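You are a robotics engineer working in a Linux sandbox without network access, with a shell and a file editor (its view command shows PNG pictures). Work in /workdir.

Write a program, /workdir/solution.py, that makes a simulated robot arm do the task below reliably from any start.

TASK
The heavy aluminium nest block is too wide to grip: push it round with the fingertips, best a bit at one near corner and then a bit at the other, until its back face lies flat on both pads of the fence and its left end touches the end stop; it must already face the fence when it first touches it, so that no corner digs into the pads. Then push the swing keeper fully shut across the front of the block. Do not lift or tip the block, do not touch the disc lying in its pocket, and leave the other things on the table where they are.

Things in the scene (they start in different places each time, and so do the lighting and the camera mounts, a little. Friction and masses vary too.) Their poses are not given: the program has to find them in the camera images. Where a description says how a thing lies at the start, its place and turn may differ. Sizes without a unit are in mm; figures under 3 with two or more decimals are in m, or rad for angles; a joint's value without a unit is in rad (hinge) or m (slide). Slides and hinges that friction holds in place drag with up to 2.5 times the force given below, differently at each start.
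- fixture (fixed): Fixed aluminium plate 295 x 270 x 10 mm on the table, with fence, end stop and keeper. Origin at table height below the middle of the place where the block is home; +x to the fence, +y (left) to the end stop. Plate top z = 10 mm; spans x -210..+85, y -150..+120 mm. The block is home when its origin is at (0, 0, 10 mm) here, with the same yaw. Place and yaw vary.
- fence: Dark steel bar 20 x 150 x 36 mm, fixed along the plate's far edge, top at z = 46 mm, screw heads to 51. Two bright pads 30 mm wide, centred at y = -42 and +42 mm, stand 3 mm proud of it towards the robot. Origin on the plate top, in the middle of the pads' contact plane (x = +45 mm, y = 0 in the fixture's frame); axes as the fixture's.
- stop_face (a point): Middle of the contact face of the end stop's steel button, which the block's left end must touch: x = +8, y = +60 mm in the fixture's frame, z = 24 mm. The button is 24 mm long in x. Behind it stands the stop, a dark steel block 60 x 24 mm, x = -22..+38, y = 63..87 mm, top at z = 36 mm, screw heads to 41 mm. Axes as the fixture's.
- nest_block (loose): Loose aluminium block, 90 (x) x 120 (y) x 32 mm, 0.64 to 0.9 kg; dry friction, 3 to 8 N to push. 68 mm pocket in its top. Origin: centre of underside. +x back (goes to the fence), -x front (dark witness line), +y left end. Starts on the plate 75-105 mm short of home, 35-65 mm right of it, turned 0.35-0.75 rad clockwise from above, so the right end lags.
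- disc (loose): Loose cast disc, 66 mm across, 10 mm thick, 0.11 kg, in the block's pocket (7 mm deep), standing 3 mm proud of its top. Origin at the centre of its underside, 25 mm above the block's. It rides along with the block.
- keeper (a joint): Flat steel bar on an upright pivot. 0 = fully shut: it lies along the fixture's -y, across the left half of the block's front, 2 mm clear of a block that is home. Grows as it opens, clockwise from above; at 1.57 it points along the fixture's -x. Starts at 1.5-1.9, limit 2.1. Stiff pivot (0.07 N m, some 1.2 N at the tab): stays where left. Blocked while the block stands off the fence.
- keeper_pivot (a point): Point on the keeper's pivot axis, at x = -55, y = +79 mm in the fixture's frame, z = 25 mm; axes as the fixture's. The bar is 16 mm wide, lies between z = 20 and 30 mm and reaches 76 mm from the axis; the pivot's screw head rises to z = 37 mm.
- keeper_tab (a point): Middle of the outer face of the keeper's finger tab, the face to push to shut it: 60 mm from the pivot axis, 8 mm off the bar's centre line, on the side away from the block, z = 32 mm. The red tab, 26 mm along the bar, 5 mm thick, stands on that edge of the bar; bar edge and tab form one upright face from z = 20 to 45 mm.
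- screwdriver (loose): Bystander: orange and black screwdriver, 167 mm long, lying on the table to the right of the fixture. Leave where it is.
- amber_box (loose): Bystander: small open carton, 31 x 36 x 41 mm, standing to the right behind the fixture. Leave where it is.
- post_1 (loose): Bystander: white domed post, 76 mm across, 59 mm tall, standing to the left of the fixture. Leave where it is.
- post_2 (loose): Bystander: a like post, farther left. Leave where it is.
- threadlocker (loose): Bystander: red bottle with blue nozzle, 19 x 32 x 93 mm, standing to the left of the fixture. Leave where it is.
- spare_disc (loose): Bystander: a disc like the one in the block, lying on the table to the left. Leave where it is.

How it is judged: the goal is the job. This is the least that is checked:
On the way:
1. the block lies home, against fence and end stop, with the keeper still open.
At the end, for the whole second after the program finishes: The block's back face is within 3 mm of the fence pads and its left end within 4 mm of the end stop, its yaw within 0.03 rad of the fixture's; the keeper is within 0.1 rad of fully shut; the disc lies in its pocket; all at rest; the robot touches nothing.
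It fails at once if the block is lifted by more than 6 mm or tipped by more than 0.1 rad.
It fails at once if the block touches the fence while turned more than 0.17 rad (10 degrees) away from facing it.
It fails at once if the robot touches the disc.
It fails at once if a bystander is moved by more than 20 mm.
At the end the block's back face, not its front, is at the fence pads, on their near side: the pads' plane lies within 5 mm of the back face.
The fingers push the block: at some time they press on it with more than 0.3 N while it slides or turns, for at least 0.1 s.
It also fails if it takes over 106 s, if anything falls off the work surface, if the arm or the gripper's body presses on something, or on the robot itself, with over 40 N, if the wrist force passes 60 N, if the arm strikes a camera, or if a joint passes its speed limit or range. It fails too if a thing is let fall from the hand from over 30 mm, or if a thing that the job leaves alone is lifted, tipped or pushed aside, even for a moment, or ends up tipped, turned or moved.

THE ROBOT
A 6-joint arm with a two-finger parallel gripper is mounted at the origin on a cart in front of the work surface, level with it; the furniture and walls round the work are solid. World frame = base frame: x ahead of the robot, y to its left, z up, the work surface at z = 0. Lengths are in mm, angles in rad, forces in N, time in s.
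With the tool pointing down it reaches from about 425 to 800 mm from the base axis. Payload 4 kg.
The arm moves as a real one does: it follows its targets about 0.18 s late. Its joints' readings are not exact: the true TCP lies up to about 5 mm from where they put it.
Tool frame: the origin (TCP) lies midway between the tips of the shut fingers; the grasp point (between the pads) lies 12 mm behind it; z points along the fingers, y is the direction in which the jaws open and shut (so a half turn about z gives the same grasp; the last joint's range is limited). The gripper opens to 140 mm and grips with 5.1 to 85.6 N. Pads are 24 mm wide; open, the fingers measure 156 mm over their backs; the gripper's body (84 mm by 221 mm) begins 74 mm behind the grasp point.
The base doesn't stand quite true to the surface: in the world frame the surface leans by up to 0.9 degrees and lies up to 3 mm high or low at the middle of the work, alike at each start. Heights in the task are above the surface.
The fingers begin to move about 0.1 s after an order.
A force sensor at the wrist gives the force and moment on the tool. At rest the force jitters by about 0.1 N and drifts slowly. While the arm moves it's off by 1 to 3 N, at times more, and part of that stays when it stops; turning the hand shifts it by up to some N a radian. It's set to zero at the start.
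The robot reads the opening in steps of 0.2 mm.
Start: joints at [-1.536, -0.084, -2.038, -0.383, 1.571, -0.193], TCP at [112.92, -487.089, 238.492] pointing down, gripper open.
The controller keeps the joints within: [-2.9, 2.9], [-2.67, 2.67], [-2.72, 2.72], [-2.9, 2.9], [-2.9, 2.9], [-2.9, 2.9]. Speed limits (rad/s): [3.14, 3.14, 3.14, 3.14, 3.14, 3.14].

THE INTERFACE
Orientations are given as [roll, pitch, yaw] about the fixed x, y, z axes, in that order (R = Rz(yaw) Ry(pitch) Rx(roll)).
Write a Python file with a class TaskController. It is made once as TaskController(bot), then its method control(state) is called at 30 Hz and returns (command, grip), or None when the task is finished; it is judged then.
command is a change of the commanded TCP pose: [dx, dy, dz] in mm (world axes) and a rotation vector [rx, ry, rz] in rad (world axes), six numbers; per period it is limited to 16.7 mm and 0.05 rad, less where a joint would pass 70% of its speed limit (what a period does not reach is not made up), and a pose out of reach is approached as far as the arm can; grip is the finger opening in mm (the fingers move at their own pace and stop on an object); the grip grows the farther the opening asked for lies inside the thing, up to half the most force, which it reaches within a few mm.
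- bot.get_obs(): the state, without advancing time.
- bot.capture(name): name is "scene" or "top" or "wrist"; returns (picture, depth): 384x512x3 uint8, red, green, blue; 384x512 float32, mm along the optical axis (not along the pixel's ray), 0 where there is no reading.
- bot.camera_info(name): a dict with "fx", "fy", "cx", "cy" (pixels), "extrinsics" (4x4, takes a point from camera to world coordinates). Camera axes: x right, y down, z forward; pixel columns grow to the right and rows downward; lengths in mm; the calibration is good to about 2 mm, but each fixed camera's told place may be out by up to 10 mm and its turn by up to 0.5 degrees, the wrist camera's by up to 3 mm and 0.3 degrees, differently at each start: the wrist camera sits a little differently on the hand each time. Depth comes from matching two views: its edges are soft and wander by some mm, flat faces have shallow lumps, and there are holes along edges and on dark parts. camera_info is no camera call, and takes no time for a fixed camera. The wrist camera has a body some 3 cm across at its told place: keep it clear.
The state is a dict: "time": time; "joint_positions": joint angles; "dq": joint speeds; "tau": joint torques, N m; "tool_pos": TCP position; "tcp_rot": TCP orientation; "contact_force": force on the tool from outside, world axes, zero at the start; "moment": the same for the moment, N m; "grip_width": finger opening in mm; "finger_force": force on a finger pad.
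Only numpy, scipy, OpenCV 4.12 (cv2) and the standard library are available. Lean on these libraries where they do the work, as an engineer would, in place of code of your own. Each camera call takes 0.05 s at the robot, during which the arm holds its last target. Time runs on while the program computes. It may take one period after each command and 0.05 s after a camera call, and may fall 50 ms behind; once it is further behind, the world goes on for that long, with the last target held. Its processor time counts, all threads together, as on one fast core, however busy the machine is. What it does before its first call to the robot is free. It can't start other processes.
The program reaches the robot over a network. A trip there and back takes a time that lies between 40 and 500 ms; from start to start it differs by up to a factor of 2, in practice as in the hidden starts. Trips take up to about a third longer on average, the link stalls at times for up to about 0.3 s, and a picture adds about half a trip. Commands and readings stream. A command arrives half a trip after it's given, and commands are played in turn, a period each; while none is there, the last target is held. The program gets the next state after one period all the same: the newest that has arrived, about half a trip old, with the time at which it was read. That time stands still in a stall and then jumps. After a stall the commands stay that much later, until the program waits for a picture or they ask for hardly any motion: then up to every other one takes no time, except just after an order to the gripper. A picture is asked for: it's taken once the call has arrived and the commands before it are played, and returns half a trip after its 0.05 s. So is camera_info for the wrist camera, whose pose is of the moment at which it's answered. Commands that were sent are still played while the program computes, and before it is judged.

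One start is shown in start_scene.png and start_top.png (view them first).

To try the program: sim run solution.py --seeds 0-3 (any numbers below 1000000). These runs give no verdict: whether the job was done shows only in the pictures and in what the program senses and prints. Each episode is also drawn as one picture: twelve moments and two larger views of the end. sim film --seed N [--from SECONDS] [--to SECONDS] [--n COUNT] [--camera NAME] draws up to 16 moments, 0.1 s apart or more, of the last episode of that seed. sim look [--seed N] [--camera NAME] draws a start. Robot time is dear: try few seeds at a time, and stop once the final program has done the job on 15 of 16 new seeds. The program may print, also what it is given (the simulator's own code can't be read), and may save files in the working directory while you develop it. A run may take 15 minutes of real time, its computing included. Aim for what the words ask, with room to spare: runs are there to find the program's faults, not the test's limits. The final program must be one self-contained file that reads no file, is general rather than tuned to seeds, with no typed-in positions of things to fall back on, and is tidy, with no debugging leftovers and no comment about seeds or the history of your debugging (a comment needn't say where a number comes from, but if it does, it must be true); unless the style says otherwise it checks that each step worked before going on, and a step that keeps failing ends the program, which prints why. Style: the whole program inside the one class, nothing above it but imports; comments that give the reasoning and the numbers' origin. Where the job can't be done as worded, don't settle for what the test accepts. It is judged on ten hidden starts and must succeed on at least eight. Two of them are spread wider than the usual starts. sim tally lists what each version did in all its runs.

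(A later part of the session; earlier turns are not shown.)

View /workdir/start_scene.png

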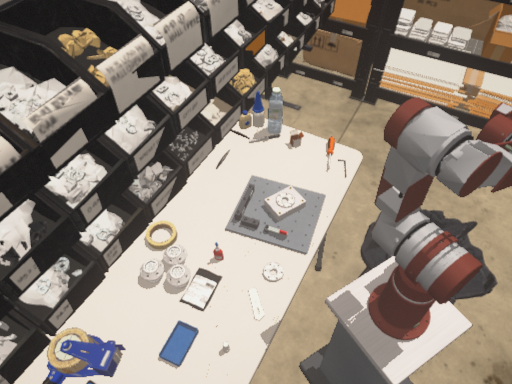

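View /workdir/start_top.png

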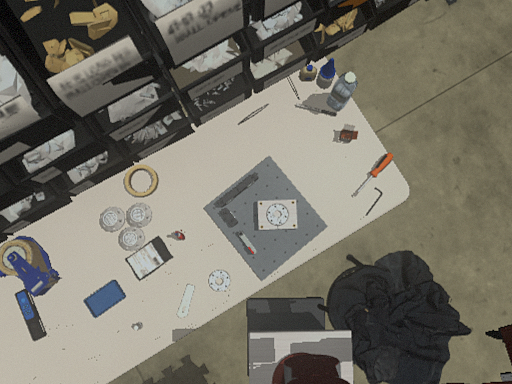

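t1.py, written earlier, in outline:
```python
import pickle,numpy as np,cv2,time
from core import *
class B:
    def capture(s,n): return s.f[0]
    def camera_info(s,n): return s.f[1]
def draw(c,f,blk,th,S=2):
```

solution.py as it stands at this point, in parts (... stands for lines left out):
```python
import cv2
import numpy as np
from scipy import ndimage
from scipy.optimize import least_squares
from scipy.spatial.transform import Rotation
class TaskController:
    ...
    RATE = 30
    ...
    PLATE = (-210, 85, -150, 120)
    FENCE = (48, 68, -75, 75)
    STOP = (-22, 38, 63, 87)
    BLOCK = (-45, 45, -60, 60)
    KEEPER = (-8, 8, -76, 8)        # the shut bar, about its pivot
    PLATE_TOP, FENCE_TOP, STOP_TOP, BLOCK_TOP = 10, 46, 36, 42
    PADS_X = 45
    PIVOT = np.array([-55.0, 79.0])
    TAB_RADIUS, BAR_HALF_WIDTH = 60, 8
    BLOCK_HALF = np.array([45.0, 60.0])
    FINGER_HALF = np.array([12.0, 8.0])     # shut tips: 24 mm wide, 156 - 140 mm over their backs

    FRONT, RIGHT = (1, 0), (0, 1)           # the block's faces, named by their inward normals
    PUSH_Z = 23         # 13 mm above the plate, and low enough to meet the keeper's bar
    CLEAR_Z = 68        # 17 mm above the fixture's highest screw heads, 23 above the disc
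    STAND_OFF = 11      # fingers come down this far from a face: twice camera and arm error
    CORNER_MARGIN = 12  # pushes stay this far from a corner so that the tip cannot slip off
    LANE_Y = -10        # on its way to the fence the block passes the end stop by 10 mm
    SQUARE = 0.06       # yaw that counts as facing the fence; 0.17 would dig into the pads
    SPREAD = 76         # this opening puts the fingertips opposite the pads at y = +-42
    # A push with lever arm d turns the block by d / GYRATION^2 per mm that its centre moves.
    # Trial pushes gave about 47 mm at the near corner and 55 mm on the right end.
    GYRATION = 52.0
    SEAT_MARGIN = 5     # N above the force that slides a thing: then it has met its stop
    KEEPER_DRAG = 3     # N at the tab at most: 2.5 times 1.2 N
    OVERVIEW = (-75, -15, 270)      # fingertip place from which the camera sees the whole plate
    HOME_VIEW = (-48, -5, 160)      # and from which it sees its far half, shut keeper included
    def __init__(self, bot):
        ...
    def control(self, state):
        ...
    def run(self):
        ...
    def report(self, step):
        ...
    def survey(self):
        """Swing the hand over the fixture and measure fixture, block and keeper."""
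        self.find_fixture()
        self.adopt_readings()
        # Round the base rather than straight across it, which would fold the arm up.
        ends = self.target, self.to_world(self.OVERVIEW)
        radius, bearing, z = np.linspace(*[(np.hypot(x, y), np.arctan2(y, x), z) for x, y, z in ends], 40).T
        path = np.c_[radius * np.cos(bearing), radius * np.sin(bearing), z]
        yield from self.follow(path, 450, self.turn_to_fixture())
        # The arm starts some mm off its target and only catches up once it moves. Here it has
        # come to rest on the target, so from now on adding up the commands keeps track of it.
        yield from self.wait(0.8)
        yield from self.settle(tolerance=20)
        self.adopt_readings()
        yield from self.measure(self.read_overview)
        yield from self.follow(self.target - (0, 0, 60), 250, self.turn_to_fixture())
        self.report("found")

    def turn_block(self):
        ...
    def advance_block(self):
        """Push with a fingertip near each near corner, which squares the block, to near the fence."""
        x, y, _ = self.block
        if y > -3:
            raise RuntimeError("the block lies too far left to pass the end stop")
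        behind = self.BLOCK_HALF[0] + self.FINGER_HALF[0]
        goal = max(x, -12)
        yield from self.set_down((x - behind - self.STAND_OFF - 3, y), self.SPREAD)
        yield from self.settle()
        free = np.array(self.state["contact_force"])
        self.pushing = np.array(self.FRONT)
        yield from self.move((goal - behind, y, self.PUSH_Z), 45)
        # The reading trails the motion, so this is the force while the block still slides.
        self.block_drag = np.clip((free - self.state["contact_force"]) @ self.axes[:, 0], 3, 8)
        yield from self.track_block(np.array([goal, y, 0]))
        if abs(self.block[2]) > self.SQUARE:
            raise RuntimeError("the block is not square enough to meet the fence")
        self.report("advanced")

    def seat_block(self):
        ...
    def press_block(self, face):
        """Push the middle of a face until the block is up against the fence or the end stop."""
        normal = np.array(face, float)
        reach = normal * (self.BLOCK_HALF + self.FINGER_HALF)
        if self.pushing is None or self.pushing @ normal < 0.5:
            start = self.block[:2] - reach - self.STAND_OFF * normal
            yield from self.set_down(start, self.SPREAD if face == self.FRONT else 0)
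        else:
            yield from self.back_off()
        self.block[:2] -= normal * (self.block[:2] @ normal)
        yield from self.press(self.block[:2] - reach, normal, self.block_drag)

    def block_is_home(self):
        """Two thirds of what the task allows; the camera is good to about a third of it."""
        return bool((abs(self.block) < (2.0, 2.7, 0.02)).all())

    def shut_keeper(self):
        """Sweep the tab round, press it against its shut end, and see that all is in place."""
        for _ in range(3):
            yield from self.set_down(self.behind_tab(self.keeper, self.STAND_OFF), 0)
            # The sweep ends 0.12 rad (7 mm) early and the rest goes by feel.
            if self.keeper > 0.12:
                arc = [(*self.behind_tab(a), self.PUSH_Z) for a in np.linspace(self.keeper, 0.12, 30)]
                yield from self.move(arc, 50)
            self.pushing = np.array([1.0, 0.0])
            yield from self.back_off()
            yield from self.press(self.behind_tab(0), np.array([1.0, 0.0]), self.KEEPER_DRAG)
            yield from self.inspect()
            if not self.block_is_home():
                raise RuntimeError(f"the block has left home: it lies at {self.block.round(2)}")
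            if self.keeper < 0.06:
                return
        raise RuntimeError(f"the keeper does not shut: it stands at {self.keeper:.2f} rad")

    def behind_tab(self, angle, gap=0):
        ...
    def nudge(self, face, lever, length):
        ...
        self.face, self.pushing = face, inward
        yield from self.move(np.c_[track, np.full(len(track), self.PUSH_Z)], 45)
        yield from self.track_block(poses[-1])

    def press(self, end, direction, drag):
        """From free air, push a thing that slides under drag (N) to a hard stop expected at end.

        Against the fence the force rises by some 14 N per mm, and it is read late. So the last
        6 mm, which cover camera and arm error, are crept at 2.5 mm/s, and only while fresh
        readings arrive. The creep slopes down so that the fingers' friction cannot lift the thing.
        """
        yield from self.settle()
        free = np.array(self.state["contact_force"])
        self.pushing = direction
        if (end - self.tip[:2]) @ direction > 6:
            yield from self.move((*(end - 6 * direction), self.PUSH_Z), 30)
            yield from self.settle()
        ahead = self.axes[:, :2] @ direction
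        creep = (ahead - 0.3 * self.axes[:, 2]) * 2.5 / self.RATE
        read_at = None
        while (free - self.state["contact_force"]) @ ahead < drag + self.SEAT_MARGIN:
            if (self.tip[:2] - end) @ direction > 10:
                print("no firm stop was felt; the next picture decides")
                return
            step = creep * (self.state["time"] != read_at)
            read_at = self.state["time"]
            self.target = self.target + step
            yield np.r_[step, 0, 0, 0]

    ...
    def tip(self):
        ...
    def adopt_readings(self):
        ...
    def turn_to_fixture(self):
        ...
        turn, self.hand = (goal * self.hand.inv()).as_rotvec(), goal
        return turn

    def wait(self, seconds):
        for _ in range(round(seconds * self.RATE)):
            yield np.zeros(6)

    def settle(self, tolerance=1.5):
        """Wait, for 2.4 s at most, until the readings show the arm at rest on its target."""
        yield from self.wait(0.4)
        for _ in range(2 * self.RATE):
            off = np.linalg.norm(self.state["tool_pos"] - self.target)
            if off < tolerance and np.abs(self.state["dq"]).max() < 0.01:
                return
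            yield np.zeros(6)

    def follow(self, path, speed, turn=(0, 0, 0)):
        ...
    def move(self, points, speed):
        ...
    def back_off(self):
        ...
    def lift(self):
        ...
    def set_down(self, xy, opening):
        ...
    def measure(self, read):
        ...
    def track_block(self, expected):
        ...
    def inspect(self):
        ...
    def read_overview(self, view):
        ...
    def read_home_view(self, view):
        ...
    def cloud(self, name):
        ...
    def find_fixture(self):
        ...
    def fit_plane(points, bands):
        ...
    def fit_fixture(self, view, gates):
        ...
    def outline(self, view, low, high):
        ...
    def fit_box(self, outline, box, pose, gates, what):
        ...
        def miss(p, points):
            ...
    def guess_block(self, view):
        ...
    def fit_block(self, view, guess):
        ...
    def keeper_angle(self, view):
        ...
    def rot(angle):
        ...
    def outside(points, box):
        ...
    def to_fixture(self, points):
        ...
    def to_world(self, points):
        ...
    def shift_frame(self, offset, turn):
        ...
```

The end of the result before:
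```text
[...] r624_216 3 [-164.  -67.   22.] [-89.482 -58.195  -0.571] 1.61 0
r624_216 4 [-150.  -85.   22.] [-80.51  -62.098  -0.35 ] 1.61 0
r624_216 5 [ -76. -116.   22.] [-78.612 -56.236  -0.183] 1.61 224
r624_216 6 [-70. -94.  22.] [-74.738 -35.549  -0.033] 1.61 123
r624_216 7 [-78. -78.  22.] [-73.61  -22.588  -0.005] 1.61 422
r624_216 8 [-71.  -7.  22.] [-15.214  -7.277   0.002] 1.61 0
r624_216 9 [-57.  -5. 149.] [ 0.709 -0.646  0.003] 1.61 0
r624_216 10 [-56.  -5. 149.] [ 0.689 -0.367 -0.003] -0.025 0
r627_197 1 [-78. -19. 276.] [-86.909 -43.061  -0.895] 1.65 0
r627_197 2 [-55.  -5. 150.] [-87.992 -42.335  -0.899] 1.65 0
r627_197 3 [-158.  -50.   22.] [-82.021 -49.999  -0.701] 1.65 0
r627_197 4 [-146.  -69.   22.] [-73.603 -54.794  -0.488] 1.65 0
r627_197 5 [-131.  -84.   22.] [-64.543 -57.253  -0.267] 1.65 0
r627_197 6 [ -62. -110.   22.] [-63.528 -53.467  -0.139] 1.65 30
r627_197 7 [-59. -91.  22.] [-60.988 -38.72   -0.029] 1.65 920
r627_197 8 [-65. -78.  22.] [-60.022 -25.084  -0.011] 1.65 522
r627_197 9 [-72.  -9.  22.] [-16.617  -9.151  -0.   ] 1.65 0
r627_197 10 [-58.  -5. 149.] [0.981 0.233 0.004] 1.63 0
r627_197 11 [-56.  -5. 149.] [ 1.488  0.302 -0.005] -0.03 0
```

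```bash
cd /workdir; cat > t4.py <<'E'
import pickle,numpy as np,cv2,sys
from solution import *
from t1 import B,draw
np.set_printoptions(suppress=True,precision=3,linewidth=170)
rng=np.random.default_rng(0); ims=[]
T={'r625_60':{3:(-71.88,-42.89,-.42),5:(-60.43,-27.91,-.08),6:(-59.16,-10.07,.01),7:(-13.5,-10.8,0)},'r624_216':{5:(-74,-43,-.18),6:(-72.2,-23,-.03),7:(-71.5,-7.3,0)},'r627_197':{3:(-79.6,-50.4,-.7),6:(-59,-40.7,-.14),7:(-58,-23,-.02),8:(-57.3,-10,-.01),9:(-14,-9.7,0)}}
for n in T:
    log,sh,o,ax=pickle.load(open(f'd/{n}.pkl','rb'))
    c=TaskController(B()); c.origin,c.axes=o,ax; c.keeper=1.6
    for k,p in T[n].items():
        c.bot.f=sh[k]; v=c.cloud('wrist'); c.block=c.fit_block(v,np.array(p,float)); bad=0
        for _ in range(30):
            try: bad+=(abs(c.fit_block(v,c.block+rng.uniform(-1,1,3)*(8,8,.12))-c.block)>(1,1,.01)).any()
            except RuntimeError: bad+=100
        print(n,k,c.block,bad); ims.append(draw(c,sh[k],c.block,None,1))
cv2.imwrite('a.png',np.vstack([np.hstack(ims[i:i+4]) for i in (0,4,8)]))
E
python3 t4.py
```

View /workdir/a.png

```text
r625_60 3 [-71.881 -42.889  -0.422] 0
r625_60 5 [-60.427 -27.907  -0.078] 0
r625_60 6 [-59.157 -10.069   0.009] 0
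r625_60 7 [-13.566 -10.776  -0.005] 0
r624_216 5 [-74.014 -43.049  -0.18 ] 0
r624_216 6 [-72.243 -22.997  -0.03 ] 0
r624_216 7 [-71.486  -7.335  -0.002] 0
r627_197 3 [-79.582 -50.398  -0.698] 0
r627_197 6 [-59.089 -40.668  -0.136] 0
r627_197 7 [-57.991 -23.032  -0.025] 0
r627_197 8 [-57.326  -9.981  -0.007] 0
r627_197 9 [-14.087  -9.701  -0.001] 0
```

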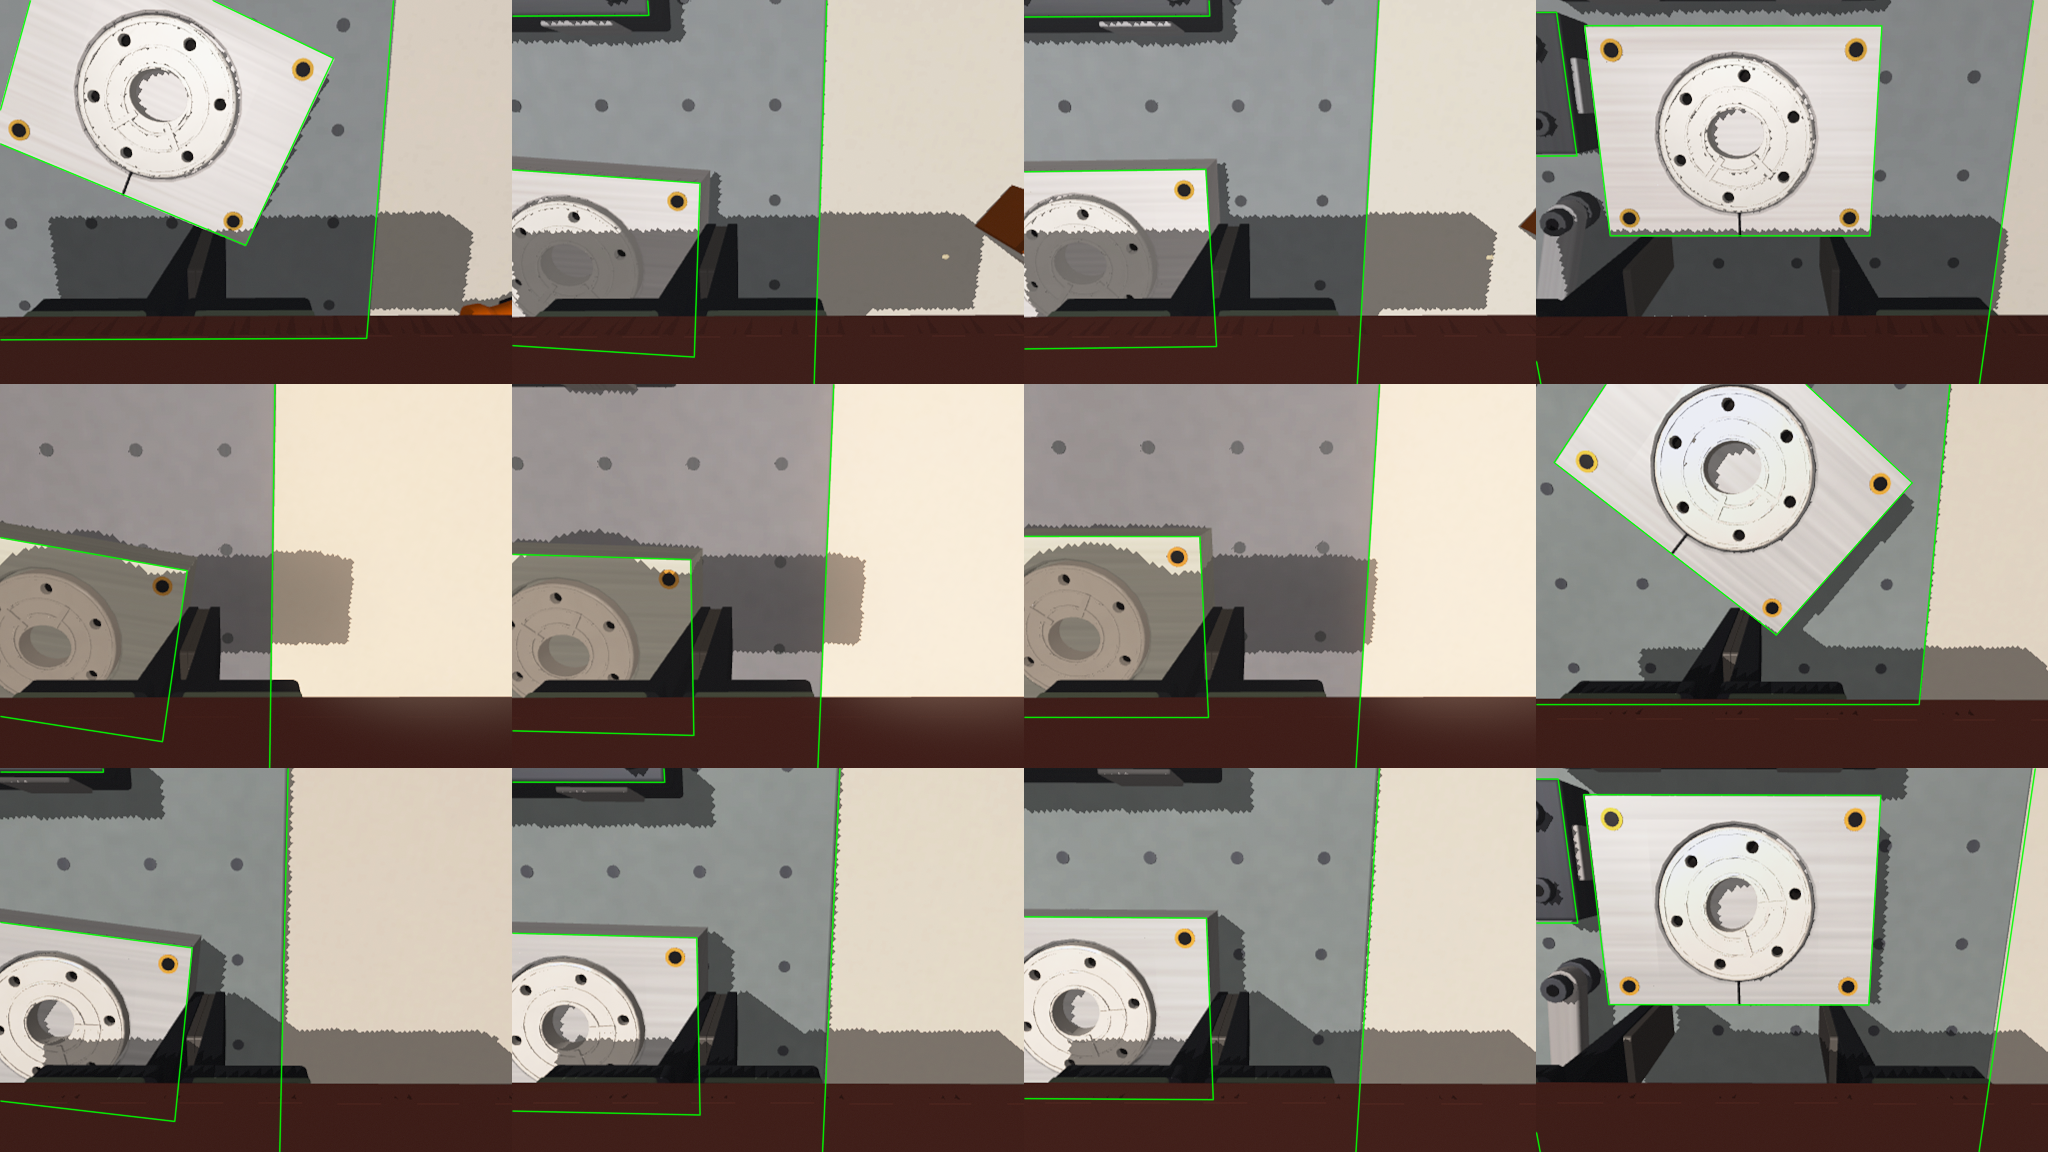

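```bash
cd /workdir; python3 - <<'E'
s=open('solution.py').read()
def rep(a,b):
    global s
    assert s.count(a)==1,a
    s=s.replace(a,b)
rep('''        """Two thirds of what the task allows; the camera is good to about a third of it."""
        return bool((abs(self.block) < (2.0, 2.7, 0.02)).all())
''','''        """The task allows 3 mm, 4 mm and 0.03 rad; part of each is left for measuring error.

        A block that lies on the pads reads about 1 mm beyond home, so the band in x is lopsided.
        """
        x, y, yaw = self.block
        return -1 < x < 3.5 and abs(y) < 2.7 and abs(yaw) < 0.02
''')
rep("            if self.keeper < 0.06:\n","            if self.keeper < 0.04:      # 0.1 is allowed, and a shut keeper reads about 0.03 low\n")
open('solution.py','w').write(s)
E
cat solution.py dbg.py > e1.py; sim run e1.py --seeds 4-7
```

```text
seed 4: ran (60.44 s, 0.58 s of it while the program computed)
  peaks (forces smoothed over 0.04 s; joint_speed as a share of its limit): {'wrist_N': 21.47, 'joint_speed': 0.26}
  printed:
      6.3 s found: block at (-87.0, -53.8) mm, -0.855 rad; keeper at 1.65 rad
       9.8 (1, 0) pred [-79.1  -61.47  -0.66] got [-80.56 -61.5   -0.62] tip [-156.1  -63.8   23. ] [-1.4  0.8  1.5]
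       11.4 (1, 0) pred [-71.13 -67.13  -0.43] got [-71.26 -65.8   -0.4 ] tip [-143.   -81.7   23. ] [-1.8  0.7  1.8]
       16.2 (0, 1) pred [-65.46 -48.78  -0.23] got [-66.54 -48.59  -0.21] tip [ -66.7 -121.    23. ] [-0.3 -2.4  0.6]
       18.5 (0, 1) pred [-63.72 -30.82  -0.08] got [-64.79 -30.11  -0.07] tip [ -61.3 -100.3   23. ] [ 0.3 -2.3 -1.4]
       20.7 (0, 1) pred [-64.18 -12.13   0.01] got [-64.02 -10.77   0.01] tip [-63.3 -80.   23. ] [ 0.2 -2.5 -1.6]
     20.7 s turned: block at (-64.0, -10.8) mm, 0.013 rad; keeper at 1.65 rad
       26.9 None pred [-12.   -10.77   0.  ] got [-11.5  -11.59   0.  ] tip [-69.  -10.8  23. ] [-1.7  0.4 -1.9]
     26.9 s advanced: block at (-11.5, -11.6) mm, 0.001 rad; keeper at 1.65 rad
       press 30.9 [1. 0.] past end -2.4 target -1.2 [-8.   2.4  8.7]
       press 38.7 [0. 1.] past end -0.7 target 1.8 [ 1.7 -8.4  3.8]
       press 44.4 [1. 0.] past end -2.5 target -1.2 [-8.2  2.5  8.4]
     46.7 s seated: block at (0.1, -0.0) mm, -0.000 rad; keeper at 1.66 rad
       press 56.1 [1. 0.] past end -1.5 target -0.3 [-8.6  0.5  8.9]
     58.6 s done: block at (-0.3, -0.2) mm, -0.003 rad; keeper at -0.01 rad
    /workdir/d/r601_183.pkl
seed 5: ran (62.17 s, 0.55 s of it while the program computed)
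  peaks (forces smoothed over 0.04 s; joint_speed as a share of its limit): {'wrist_N': 24.51, 'joint_speed': 0.26}
  printed:
      6.3 s found: block at (-103.0, -52.7) mm, -0.909 rad; keeper at 1.65 rad
       10.0 (1, 0) pred [-95.56 -60.75  -0.71] got [-95.91 -61.93  -0.67] tip [-173.   -59.6   23. ] [-1.9  0.9  1.5]
       11.5 (1, 0) pred [-86.76 -68.    -0.48] got [-86.7  -67.37  -0.45] tip [-160.8  -78.1   23. ] [-2.3  0.5  1.5]
       16.4 (0, 1) pred [-80.15 -50.63  -0.27] got [-82.07 -51.87  -0.24] tip [ -81.3 -123.9   23. ] [-0.7 -2.2  0.4]
       18.7 (0, 1) pred [-78.79 -34.19  -0.11] got [-80.5  -34.9   -0.09] tip [ -76.9 -104.    23. ] [-0.4 -2.  -1.3]
       20.9 (0, 1) pred [-79.57 -16.92  -0.01] got [-80.35 -17.25   0.  ] tip [-79.5 -85.   23. ] [-0.6 -2.3 -1.1]
       22.8 (0, 1) pred [-80.36 -10.    -0.  ] got [-80.57 -10.5    0.01] tip [-69.8 -78.   23. ] [-0.  -2.1 -1.6]
     22.8 s turned: block at (-80.6, -10.5) mm, 0.015 rad; keeper at 1.65 rad
       29.6 None pred [-12.  -10.5   0. ] got [ -9.79 -11.84  -0.  ] tip [-69.  -10.5  23. ] [-2.2 -0.3 -1.8]
     29.6 s advanced: block at (-9.8, -11.8) mm, -0.002 rad; keeper at 1.65 rad
       press 33.0 [1. 0.] past end -4.0 target -3.0 [-8.7  1.8  8.9]
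       press 41.5 [0. 1.] past end 1.5 target 4.3 [ 0.8 -8.4  4. ]
       press 46.6 [1. 0.] past end -4.1 target -2.8 [-9.  3.  9.]
     49.0 s seated: block at (0.4, -0.2) mm, 0.002 rad; keeper at 1.63 rad
       press 57.9 [1. 0.] past end -3.1 target -1.8 [-8.7  1.5  8.2]
     60.3 s done: block at (0.4, -0.2) mm, 0.005 rad; keeper at -0.03 rad
    /workdir/d/r603_173.pkl
seed 6: ran (62.47 s, 0.57 s of it while the program computed)
  peaks (forces smoothed over 0.04 s; joint_speed as a share of its limit): {'wrist_N': 15.31, 'joint_speed': 0.24}
  printed:
      6.3 s found: block at (-75.7, -45.9) mm, -0.790 rad; keeper at 1.49 rad
       9.9 (1, 0) pred [-67.37 -52.98  -0.59] got [-68.13 -52.29  -0.57] tip [-143.5  -59.6   23. ] [-1.6  1.1  0.9]
       11.4 (1, 0) pred [-58.39 -57.37  -0.37] got [-59.19 -56.1   -0.35] tip [-129.4  -76.7   23. ] [-1.8  0.4  0.9]
       16.1 (0, 1) pred [-54.37 -38.78  -0.17] got [-55.52 -39.2   -0.17] tip [ -50.4 -110.4   23. ] [-0.7 -1.  -0.7]
       18.4 (0, 1) pred [-53.54 -21.32  -0.03] got [-54.76 -22.1   -0.02] tip [-47.1 -90.   23. ] [-0.7 -1.1 -0.8]
       20.4 (0, 1) pred [-54.66 -10.     0.01] got [-54.11 -10.09  -0.01] tip [-60.8 -78.   23. ] [-0.7 -1.3 -0.9]
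     20.4 s turned: block at (-54.1, -10.1) mm, -0.006 rad; keeper at 1.49 rad
       26.2 None pred [-12.   -10.09   0.  ] got [-12.05 -10.45  -0.  ] tip [-69.  -10.1  23. ] [-2.1  0.2 -1.3]
     26.2 s advanced: block at (-12.1, -10.4) mm, -0.000 rad; keeper at 1.49 rad
       press 31.0 [1. 0.] past end -1.2 target 0.6 [-9.5  3.9  7.5]
       press 39.5 [0. 1.] past end 1.2 target 4.2 [ 0.7 -7.9  0.5]
       press 46.3 [1. 0.] past end -1.2 target 0.7 [-8.5  3.   6.3]
     48.7 s seated: block at (-0.1, -0.4) mm, 0.006 rad; keeper at 1.47 rad
       press 58.4 [1. 0.] past end -0.5 target 1.3 [-8.8  3.1  7. ]
     60.7 s done: block at (0.4, -0.5) mm, 0.004 rad; keeper at -0.02 rad
    /workdir/d/r659_63.pkl
seed 7: ran (59.59 s, 0.58 s of it while the program computed)
  peaks (forces smoothed over 0.04 s; joint_speed as a share of its limit): {'wrist_N': 22.6, 'joint_speed': 0.26}
  printed:
      6.3 s found: block at (-95.4, -38.3) mm, -0.606 rad; keeper at 1.58 rad
       9.8 (1, 0) pred [-85.85 -43.81  -0.41] got [-87.48 -43.86  -0.39] tip [-158.3  -61.8   23. ] [-1.9  1.1  1.5]
       11.3 (1, 0) pred [-77.01 -47.17  -0.2 ] got [-77.62 -45.7   -0.17] tip [-141.4  -76.2   23. ] [-2.2 -0.   1.2]
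       16.1 (0, 1) pred [-75.44 -27.84  -0.06] got [-76.28 -27.    -0.04] tip [-74.3 -96.7  23. ] [-0.4 -1.3 -1.1]
       18.1 (0, 1) pred [-75.99 -10.     0.01] got [-75.84  -8.91   0.01] tip [-79.1 -77.9  23. ] [-0.6 -1.5 -0.9]
     18.1 s turned: block at (-75.8, -8.9) mm, 0.009 rad; keeper at 1.58 rad
       24.6 None pred [-12.    -8.91   0.  ] got [-12.14  -8.63   0.01] tip [-69.   -8.9  23. ] [-2.   0.5 -1.9]
     24.6 s advanced: block at (-12.1, -8.6) mm, 0.008 rad; keeper at 1.58 rad
       press 29.3 [1. 0.] past end -0.9 target 0.3 [-9.7  3.4 10. ]
       press 37.0 [0. 1.] past end -0.6 target 2.6 [ 1.1 -7.8  4.2]
       press 43.3 [1. 0.] past end -0.9 target 0.3 [-9.3  1.   9.1]
     45.7 s seated: block at (0.4, -0.2) mm, 0.003 rad; keeper at 1.56 rad
       press 55.3 [1. 0.] past end -0.1 target 1.0 [-8.8  1.5  8. ]
     57.8 s done: block at (-0.1, 0.0) mm, 0.007 rad; keeper at -0.02 rad
    /workdir/d/r580_188.pkl
seed 4 drawn, picture: /workdir/pics/film_17_4.png
seed 5 drawn, picture: /workdir/pics/film_17_5.png
seed 6 drawn, picture: /workdir/pics/film_17_6.png
seed 7 drawn, picture: /workdir/pics/film_17_7.png
4 run
```

```bash
cd /workdir; python3 - <<'E'
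s=open('solution.py').read()
def rep(a,b):
    global s
    assert s.count(a)==1,a
    s=s.replace(a,b)
rep("    STAND_OFF = 11      # fingers come down this far from a face: twice camera and arm error\n",
"""    # Camera and arm errors together misplace the fingertips by up to about 5 mm.
    STAND_OFF = 12      # so the fingers come down this far from a face,
    CREEP = 9           # and go this last stretch to a hard stop by feel
""")
rep("""        Against the fence the force rises by some 14 N per mm, and it is read late. So the last
        6 mm, which cover camera and arm error, are crept at 2.5 mm/s, and only while fresh
        readings arrive. The creep slopes down so that the fingers' friction cannot lift the thing.
""","""        Against the fence the force rises by some 14 N per mm, and it is read late. So the last
        stretch is crept at 2.5 mm/s, and only while fresh readings arrive. The creep slopes down
        so that the fingers' friction holds the thing down rather than lifting it.
""")
rep("""direction > 6:
            yield from self.move((*(end - 6 * direction), self.PUSH_Z), 30)""","""direction > self.CREEP:
            yield from self.move((*(end - self.CREEP * direction), self.PUSH_Z), 30)""")
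rep("(ahead - 0.3 * self.axes[:, 2])","(ahead - 0.25 * self.axes[:, 2])")
rep("""            # The sweep ends 0.12 rad (7 mm) early and the rest goes by feel.
            if self.keeper > 0.12:
                arc = [(*self.behind_tab(a), self.PUSH_Z) for a in np.linspace(self.keeper, 0.12, 30)]
""","""            early = self.CREEP / self.TAB_RADIUS
            if self.keeper > early:
                arc = [(*self.behind_tab(a), self.PUSH_Z) for a in np.linspace(self.keeper, early, 30)]
""")
rep("""    def settle(self, tolerance=1.5):
        \"\"\"Wait, for 2.4 s at most, until the readings show the arm at rest on its target.\"\"\"
""","""    def settle(self, tolerance=3.5):
        \"\"\"Wait, for 2.4 s at most, until the readings show the arm at rest on its target.

        Sideways the arm gives about 1 mm for 3 N, hence the tolerance while it leans on the block.
        \"\"\"
""")
rep("        yield from self.follow(self.target - (0, 0, 60)","        # On the way down, true the hand to the fixture as now measured.\n        yield from self.follow(self.target - (0, 0, 60)")
rep("        goal = max(x, -12)\n","        goal = max(x, -12)      # halt short of the pads to check the yaw before they are touched\n")
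rep("        self.block[:2] -= normal * (self.block[:2] @ normal)\n","        self.block[:2] -= normal * (self.block[:2] @ normal)    # where the block will end up\n")
open('solution.py','w').write(s)
E
sim film --seed 5 --from 8 --to 60 --n 16 --camera wrist; sim run solution.py --seeds 100-103
```

```text
picture: /workdir/pics/part_0_5.png
seed 100: ran (64.98 s, 0.53 s of it while the program computed)
  peaks (forces smoothed over 0.04 s; joint_speed as a share of its limit): {'wrist_N': 20.17, 'joint_speed': 0.24}
  printed:
      6.3 s found: block at (-77.6, -46.9) mm, -0.556 rad; keeper at 1.72 rad
     18.9 s turned: block at (-65.3, -9.4) mm, -0.003 rad; keeper at 1.72 rad
     25.2 s advanced: block at (-13.6, -9.2) mm, 0.002 rad; keeper at 1.72 rad
     49.1 s seated: block at (0.6, -0.3) mm, 0.001 rad; keeper at 1.72 rad
     63.2 s done: block at (-0.4, -0.0) mm, 0.009 rad; keeper at -0.02 rad
seed 101: ran (68.09 s, 0.47 s of it while the program computed)
  peaks (forces smoothed over 0.04 s; joint_speed as a share of its limit): {'wrist_N': 16.34, 'joint_speed': 0.25}
  printed:
      6.5 s found: block at (-95.8, -37.0) mm, -0.779 rad; keeper at 1.67 rad
     19.1 s turned: block at (-76.7, -11.5) mm, 0.012 rad; keeper at 1.67 rad
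     25.8 s advanced: block at (-13.4, -12.4) mm, 0.003 rad; keeper at 1.67 rad
     52.1 s seated: block at (0.3, -0.3) mm, -0.001 rad; keeper at 1.66 rad
     66.3 s done: block at (0.0, -0.1) mm, 0.004 rad; keeper at -0.02 rad
seed 102: ran (62.62 s, 0.47 s of it while the program computed)
  peaks (forces smoothed over 0.04 s; joint_speed as a share of its limit): {'wrist_N': 18.83, 'joint_speed': 0.25}
  printed:
      6.2 s found: block at (-84.7, -50.7) mm, -0.693 rad; keeper at 1.79 rad
     19.7 s turned: block at (-62.5, -8.8) mm, 0.002 rad; keeper at 1.79 rad
     25.8 s advanced: block at (-10.7, -8.9) mm, -0.000 rad; keeper at 1.79 rad
     48.2 s seated: block at (-0.0, -0.1) mm, -0.001 rad; keeper at 1.79 rad
     61.0 s done: block at (0.4, -0.2) mm, 0.001 rad; keeper at -0.02 rad
seed 103: ran (71.13 s, 0.47 s of it while the program computed)
  peaks (forces smoothed over 0.04 s; joint_speed as a share of its limit): {'wrist_N': 16.41, 'joint_speed': 0.23}
  printed:
      6.8 s found: block at (-79.0, -62.3) mm, -0.667 rad; keeper at 1.63 rad
     21.9 s turned: block at (-63.5, -10.9) mm, -0.011 rad; keeper at 1.63 rad
     28.1 s advanced: block at (-13.2, -10.9) mm, 0.001 rad; keeper at 1.63 rad
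     54.7 s seated: block at (0.7, -0.1) mm, -0.003 rad; keeper at 1.65 rad
     69.4 s done: block at (0.3, 0.1) mm, 0.003 rad; keeper at -0.02 rad
seed 100 drawn, picture: /workdir/pics/film_21_100.png
seed 101 drawn, picture: /workdir/pics/film_21_101.png
seed 102 drawn, picture: /workdir/pics/film_21_102.png
seed 103 drawn, picture: /workdir/pics/film_21_103.png
4 run
```

View /workdir/pics/part_0_5.png

View /workdir/pics/film_21_103.png

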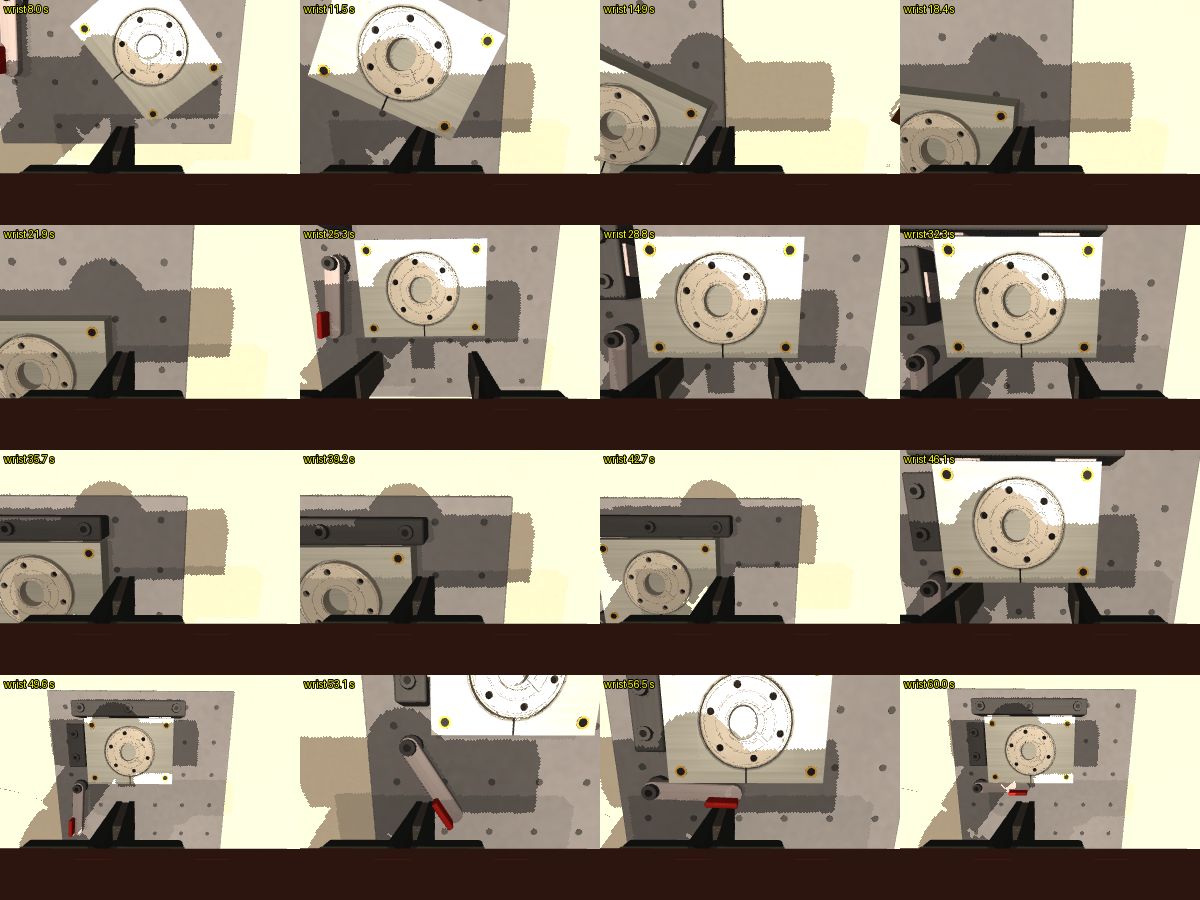

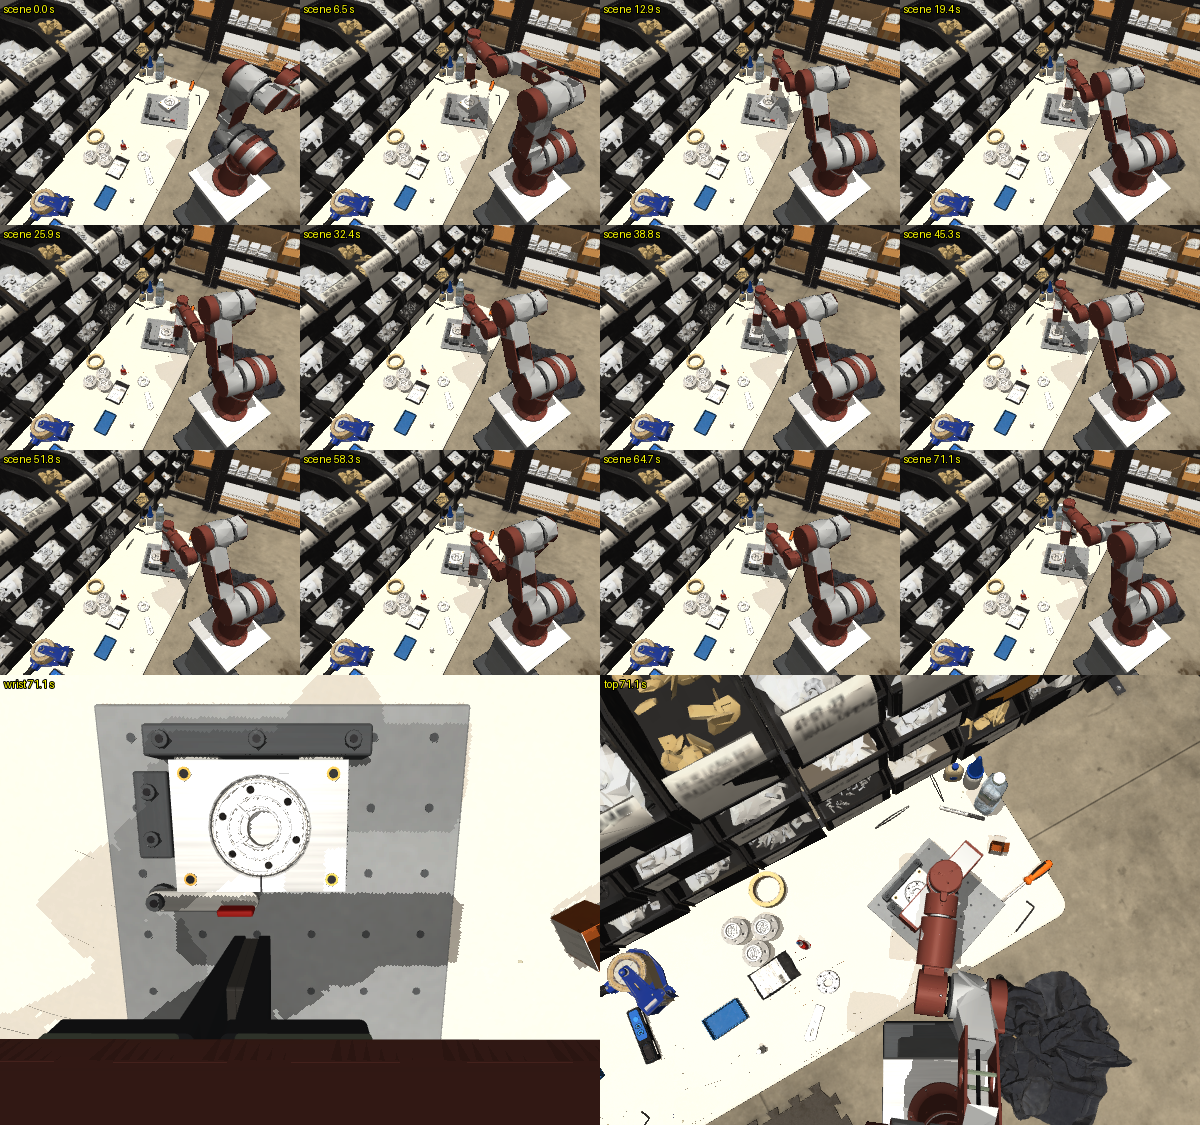

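```bash
cd /workdir; python3 - <<'E'
s=open('solution.py').read()
i=s.index('        """The task allows 3 mm'); j=s.index('    def shut_keeper')
s=s[:i]+'''        """The task allows 3 mm, 4 mm and 0.03 rad; a third of each is left for measuring error."""
        return bool((abs(self.block) < (2.0, 2.7, 0.02)).all())

'''+s[j:]
s=s.replace("reads about 0.03 low","reads about 0.02 low")
open('solution.py','w').write(s)
E
sim run solution.py --seeds 200-203; sim run solution.py --seeds 204-207
```

```text
seed 200: ran (63.35 s, 0.47 s of it while the program computed)
  peaks (forces smoothed over 0.04 s; joint_speed as a share of its limit): {'wrist_N': 27.29, 'joint_speed': 0.27}
  printed:
      6.2 s found: block at (-87.8, -48.2) mm, -0.776 rad; keeper at 1.49 rad
     20.3 s turned: block at (-66.5, -8.5) mm, -0.001 rad; keeper at 1.49 rad
     26.6 s advanced: block at (-11.4, -8.3) mm, 0.003 rad; keeper at 1.49 rad
     49.3 s seated: block at (-0.3, -0.1) mm, 0.002 rad; keeper at 1.49 rad
     61.7 s done: block at (-0.6, -0.0) mm, 0.010 rad; keeper at -0.01 rad
seed 201: ran (67.58 s, 0.43 s of it while the program computed)
  peaks (forces smoothed over 0.04 s; joint_speed as a share of its limit): {'wrist_N': 19.23, 'joint_speed': 0.28}
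  printed:
      6.7 s found: block at (-84.5, -49.1) mm, -0.704 rad; keeper at 1.55 rad
     21.1 s turned: block at (-62.7, -8.8) mm, 0.002 rad; keeper at 1.55 rad
     27.3 s advanced: block at (-12.1, -9.2) mm, -0.004 rad; keeper at 1.55 rad
     52.4 s seated: block at (-0.6, -0.4) mm, -0.006 rad; keeper at 1.53 rad
     65.7 s done: block at (-0.6, -0.2) mm, -0.001 rad; keeper at 0.00 rad
seed 202: ran (67.07 s, 0.47 s of it while the program computed)
  peaks (forces smoothed over 0.04 s; joint_speed as a share of its limit): {'wrist_N': 17.09, 'joint_speed': 0.24}
  printed:
      6.6 s found: block at (-96.0, -51.4) mm, -0.590 rad; keeper at 1.70 rad
     18.4 s turned: block at (-84.0, -10.1) mm, 0.010 rad; keeper at 1.70 rad
     25.3 s advanced: block at (-14.2, -10.7) mm, -0.004 rad; keeper at 1.70 rad
     50.7 s seated: block at (-0.0, -0.1) mm, 0.004 rad; keeper at 1.69 rad
     65.3 s done: block at (-0.0, -0.3) mm, -0.003 rad; keeper at -0.01 rad
seed 203: ran (68.73 s, 0.47 s of it while the program computed)
  peaks (forces smoothed over 0.04 s; joint_speed as a share of its limit): {'wrist_N': 23.49, 'joint_speed': 0.24}
  printed:
      6.5 s found: block at (-95.8, -38.8) mm, -0.745 rad; keeper at 1.77 rad
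     21.2 s turned: block at (-76.1, -9.4) mm, -0.002 rad; keeper at 1.77 rad
     28.2 s advanced: block at (-12.5, -10.1) mm, -0.001 rad; keeper at 1.77 rad
     52.9 s seated: block at (0.4, -0.4) mm, 0.002 rad; keeper at 1.76 rad
     66.8 s done: block at (-0.3, 0.0) mm, 0.004 rad; keeper at -0.02 rad
seed 200 drawn, picture: /workdir/pics/film_25_200.png
seed 201 drawn, picture: /workdir/pics/film_25_201.png
seed 202 drawn, picture: /workdir/pics/film_25_202.png
seed 203 drawn, picture: /workdir/pics/film_25_203.png
4 run
seed 204: ran (67.35 s, 0.47 s of it while the program computed)
  peaks (forces smoothed over 0.04 s; joint_speed as a share of its limit): {'wrist_N': 24.09, 'joint_speed': 0.27}
  printed:
      6.3 s found: block at (-104.7, -59.4) mm, -0.816 rad; keeper at 1.52 rad
     22.2 s turned: block at (-81.9, -8.8) mm, 0.011 rad; keeper at 1.52 rad
     29.0 s advanced: block at (-12.5, -8.9) mm, 0.005 rad; keeper at 1.52 rad
     52.7 s seated: block at (0.6, 0.3) mm, 0.001 rad; keeper at 1.51 rad
     65.7 s done: block at (-0.2, 0.4) mm, 0.010 rad; keeper at -0.02 rad
seed 205: ran (64.68 s, 0.46 s of it while the program computed)
  peaks (forces smoothed over 0.04 s; joint_speed as a share of its limit): {'wrist_N': 20.59, 'joint_speed': 0.25}
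  printed:
      6.4 s found: block at (-92.8, -61.1) mm, -0.881 rad; keeper at 1.66 rad
     22.3 s turned: block at (-69.5, -7.5) mm, 0.011 rad; keeper at 1.66 rad
     28.8 s advanced: block at (-9.6, -9.7) mm, -0.008 rad; keeper at 1.66 rad
     50.6 s seated: block at (0.0, -0.4) mm, -0.002 rad; keeper at 1.67 rad
     63.0 s done: block at (0.1, -0.4) mm, -0.009 rad; keeper at -0.01 rad
seed 206: ran (64.53 s, 0.51 s of it while the program computed)
  peaks (forces smoothed over 0.04 s; joint_speed as a share of its limit): {'wrist_N': 15.07, 'joint_speed': 0.23}
  printed:
      6.4 s found: block at (-78.0, -61.5) mm, -0.571 rad; keeper at 1.83 rad
     19.3 s turned: block at (-63.3, -11.2) mm, 0.006 rad; keeper at 1.83 rad
     25.5 s advanced: block at (-10.8, -11.4) mm, 0.003 rad; keeper at 1.83 rad
     49.2 s seated: block at (0.4, -0.4) mm, -0.003 rad; keeper at 1.84 rad
     62.7 s done: block at (0.4, -0.3) mm, -0.007 rad; keeper at -0.03 rad
seed 207: ran (61.66 s, 0.47 s of it while the program computed)
  peaks (forces smoothed over 0.04 s; joint_speed as a share of its limit): {'wrist_N': 21.9, 'joint_speed': 0.25}
  printed:
      6.4 s found: block at (-80.8, -50.6) mm, -0.813 rad; keeper at 1.73 rad
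     20.6 s turned: block at (-57.6, -7.6) mm, 0.006 rad; keeper at 1.73 rad
     26.5 s advanced: block at (-9.5, -8.0) mm, -0.001 rad; keeper at 1.73 rad
     47.5 s seated: block at (0.6, -0.3) mm, 0.001 rad; keeper at 1.73 rad
     59.9 s done: block at (1.1, -0.2) mm, -0.000 rad; keeper at -0.02 rad
seed 204 drawn, picture: /workdir/pics/film_29_204.png
seed 205 drawn, picture: /workdir/pics/film_29_205.png
seed 206 drawn, picture: /workdir/pics/film_29_206.png
seed 207 drawn, picture: /workdir/pics/film_29_207.png
4 run
```

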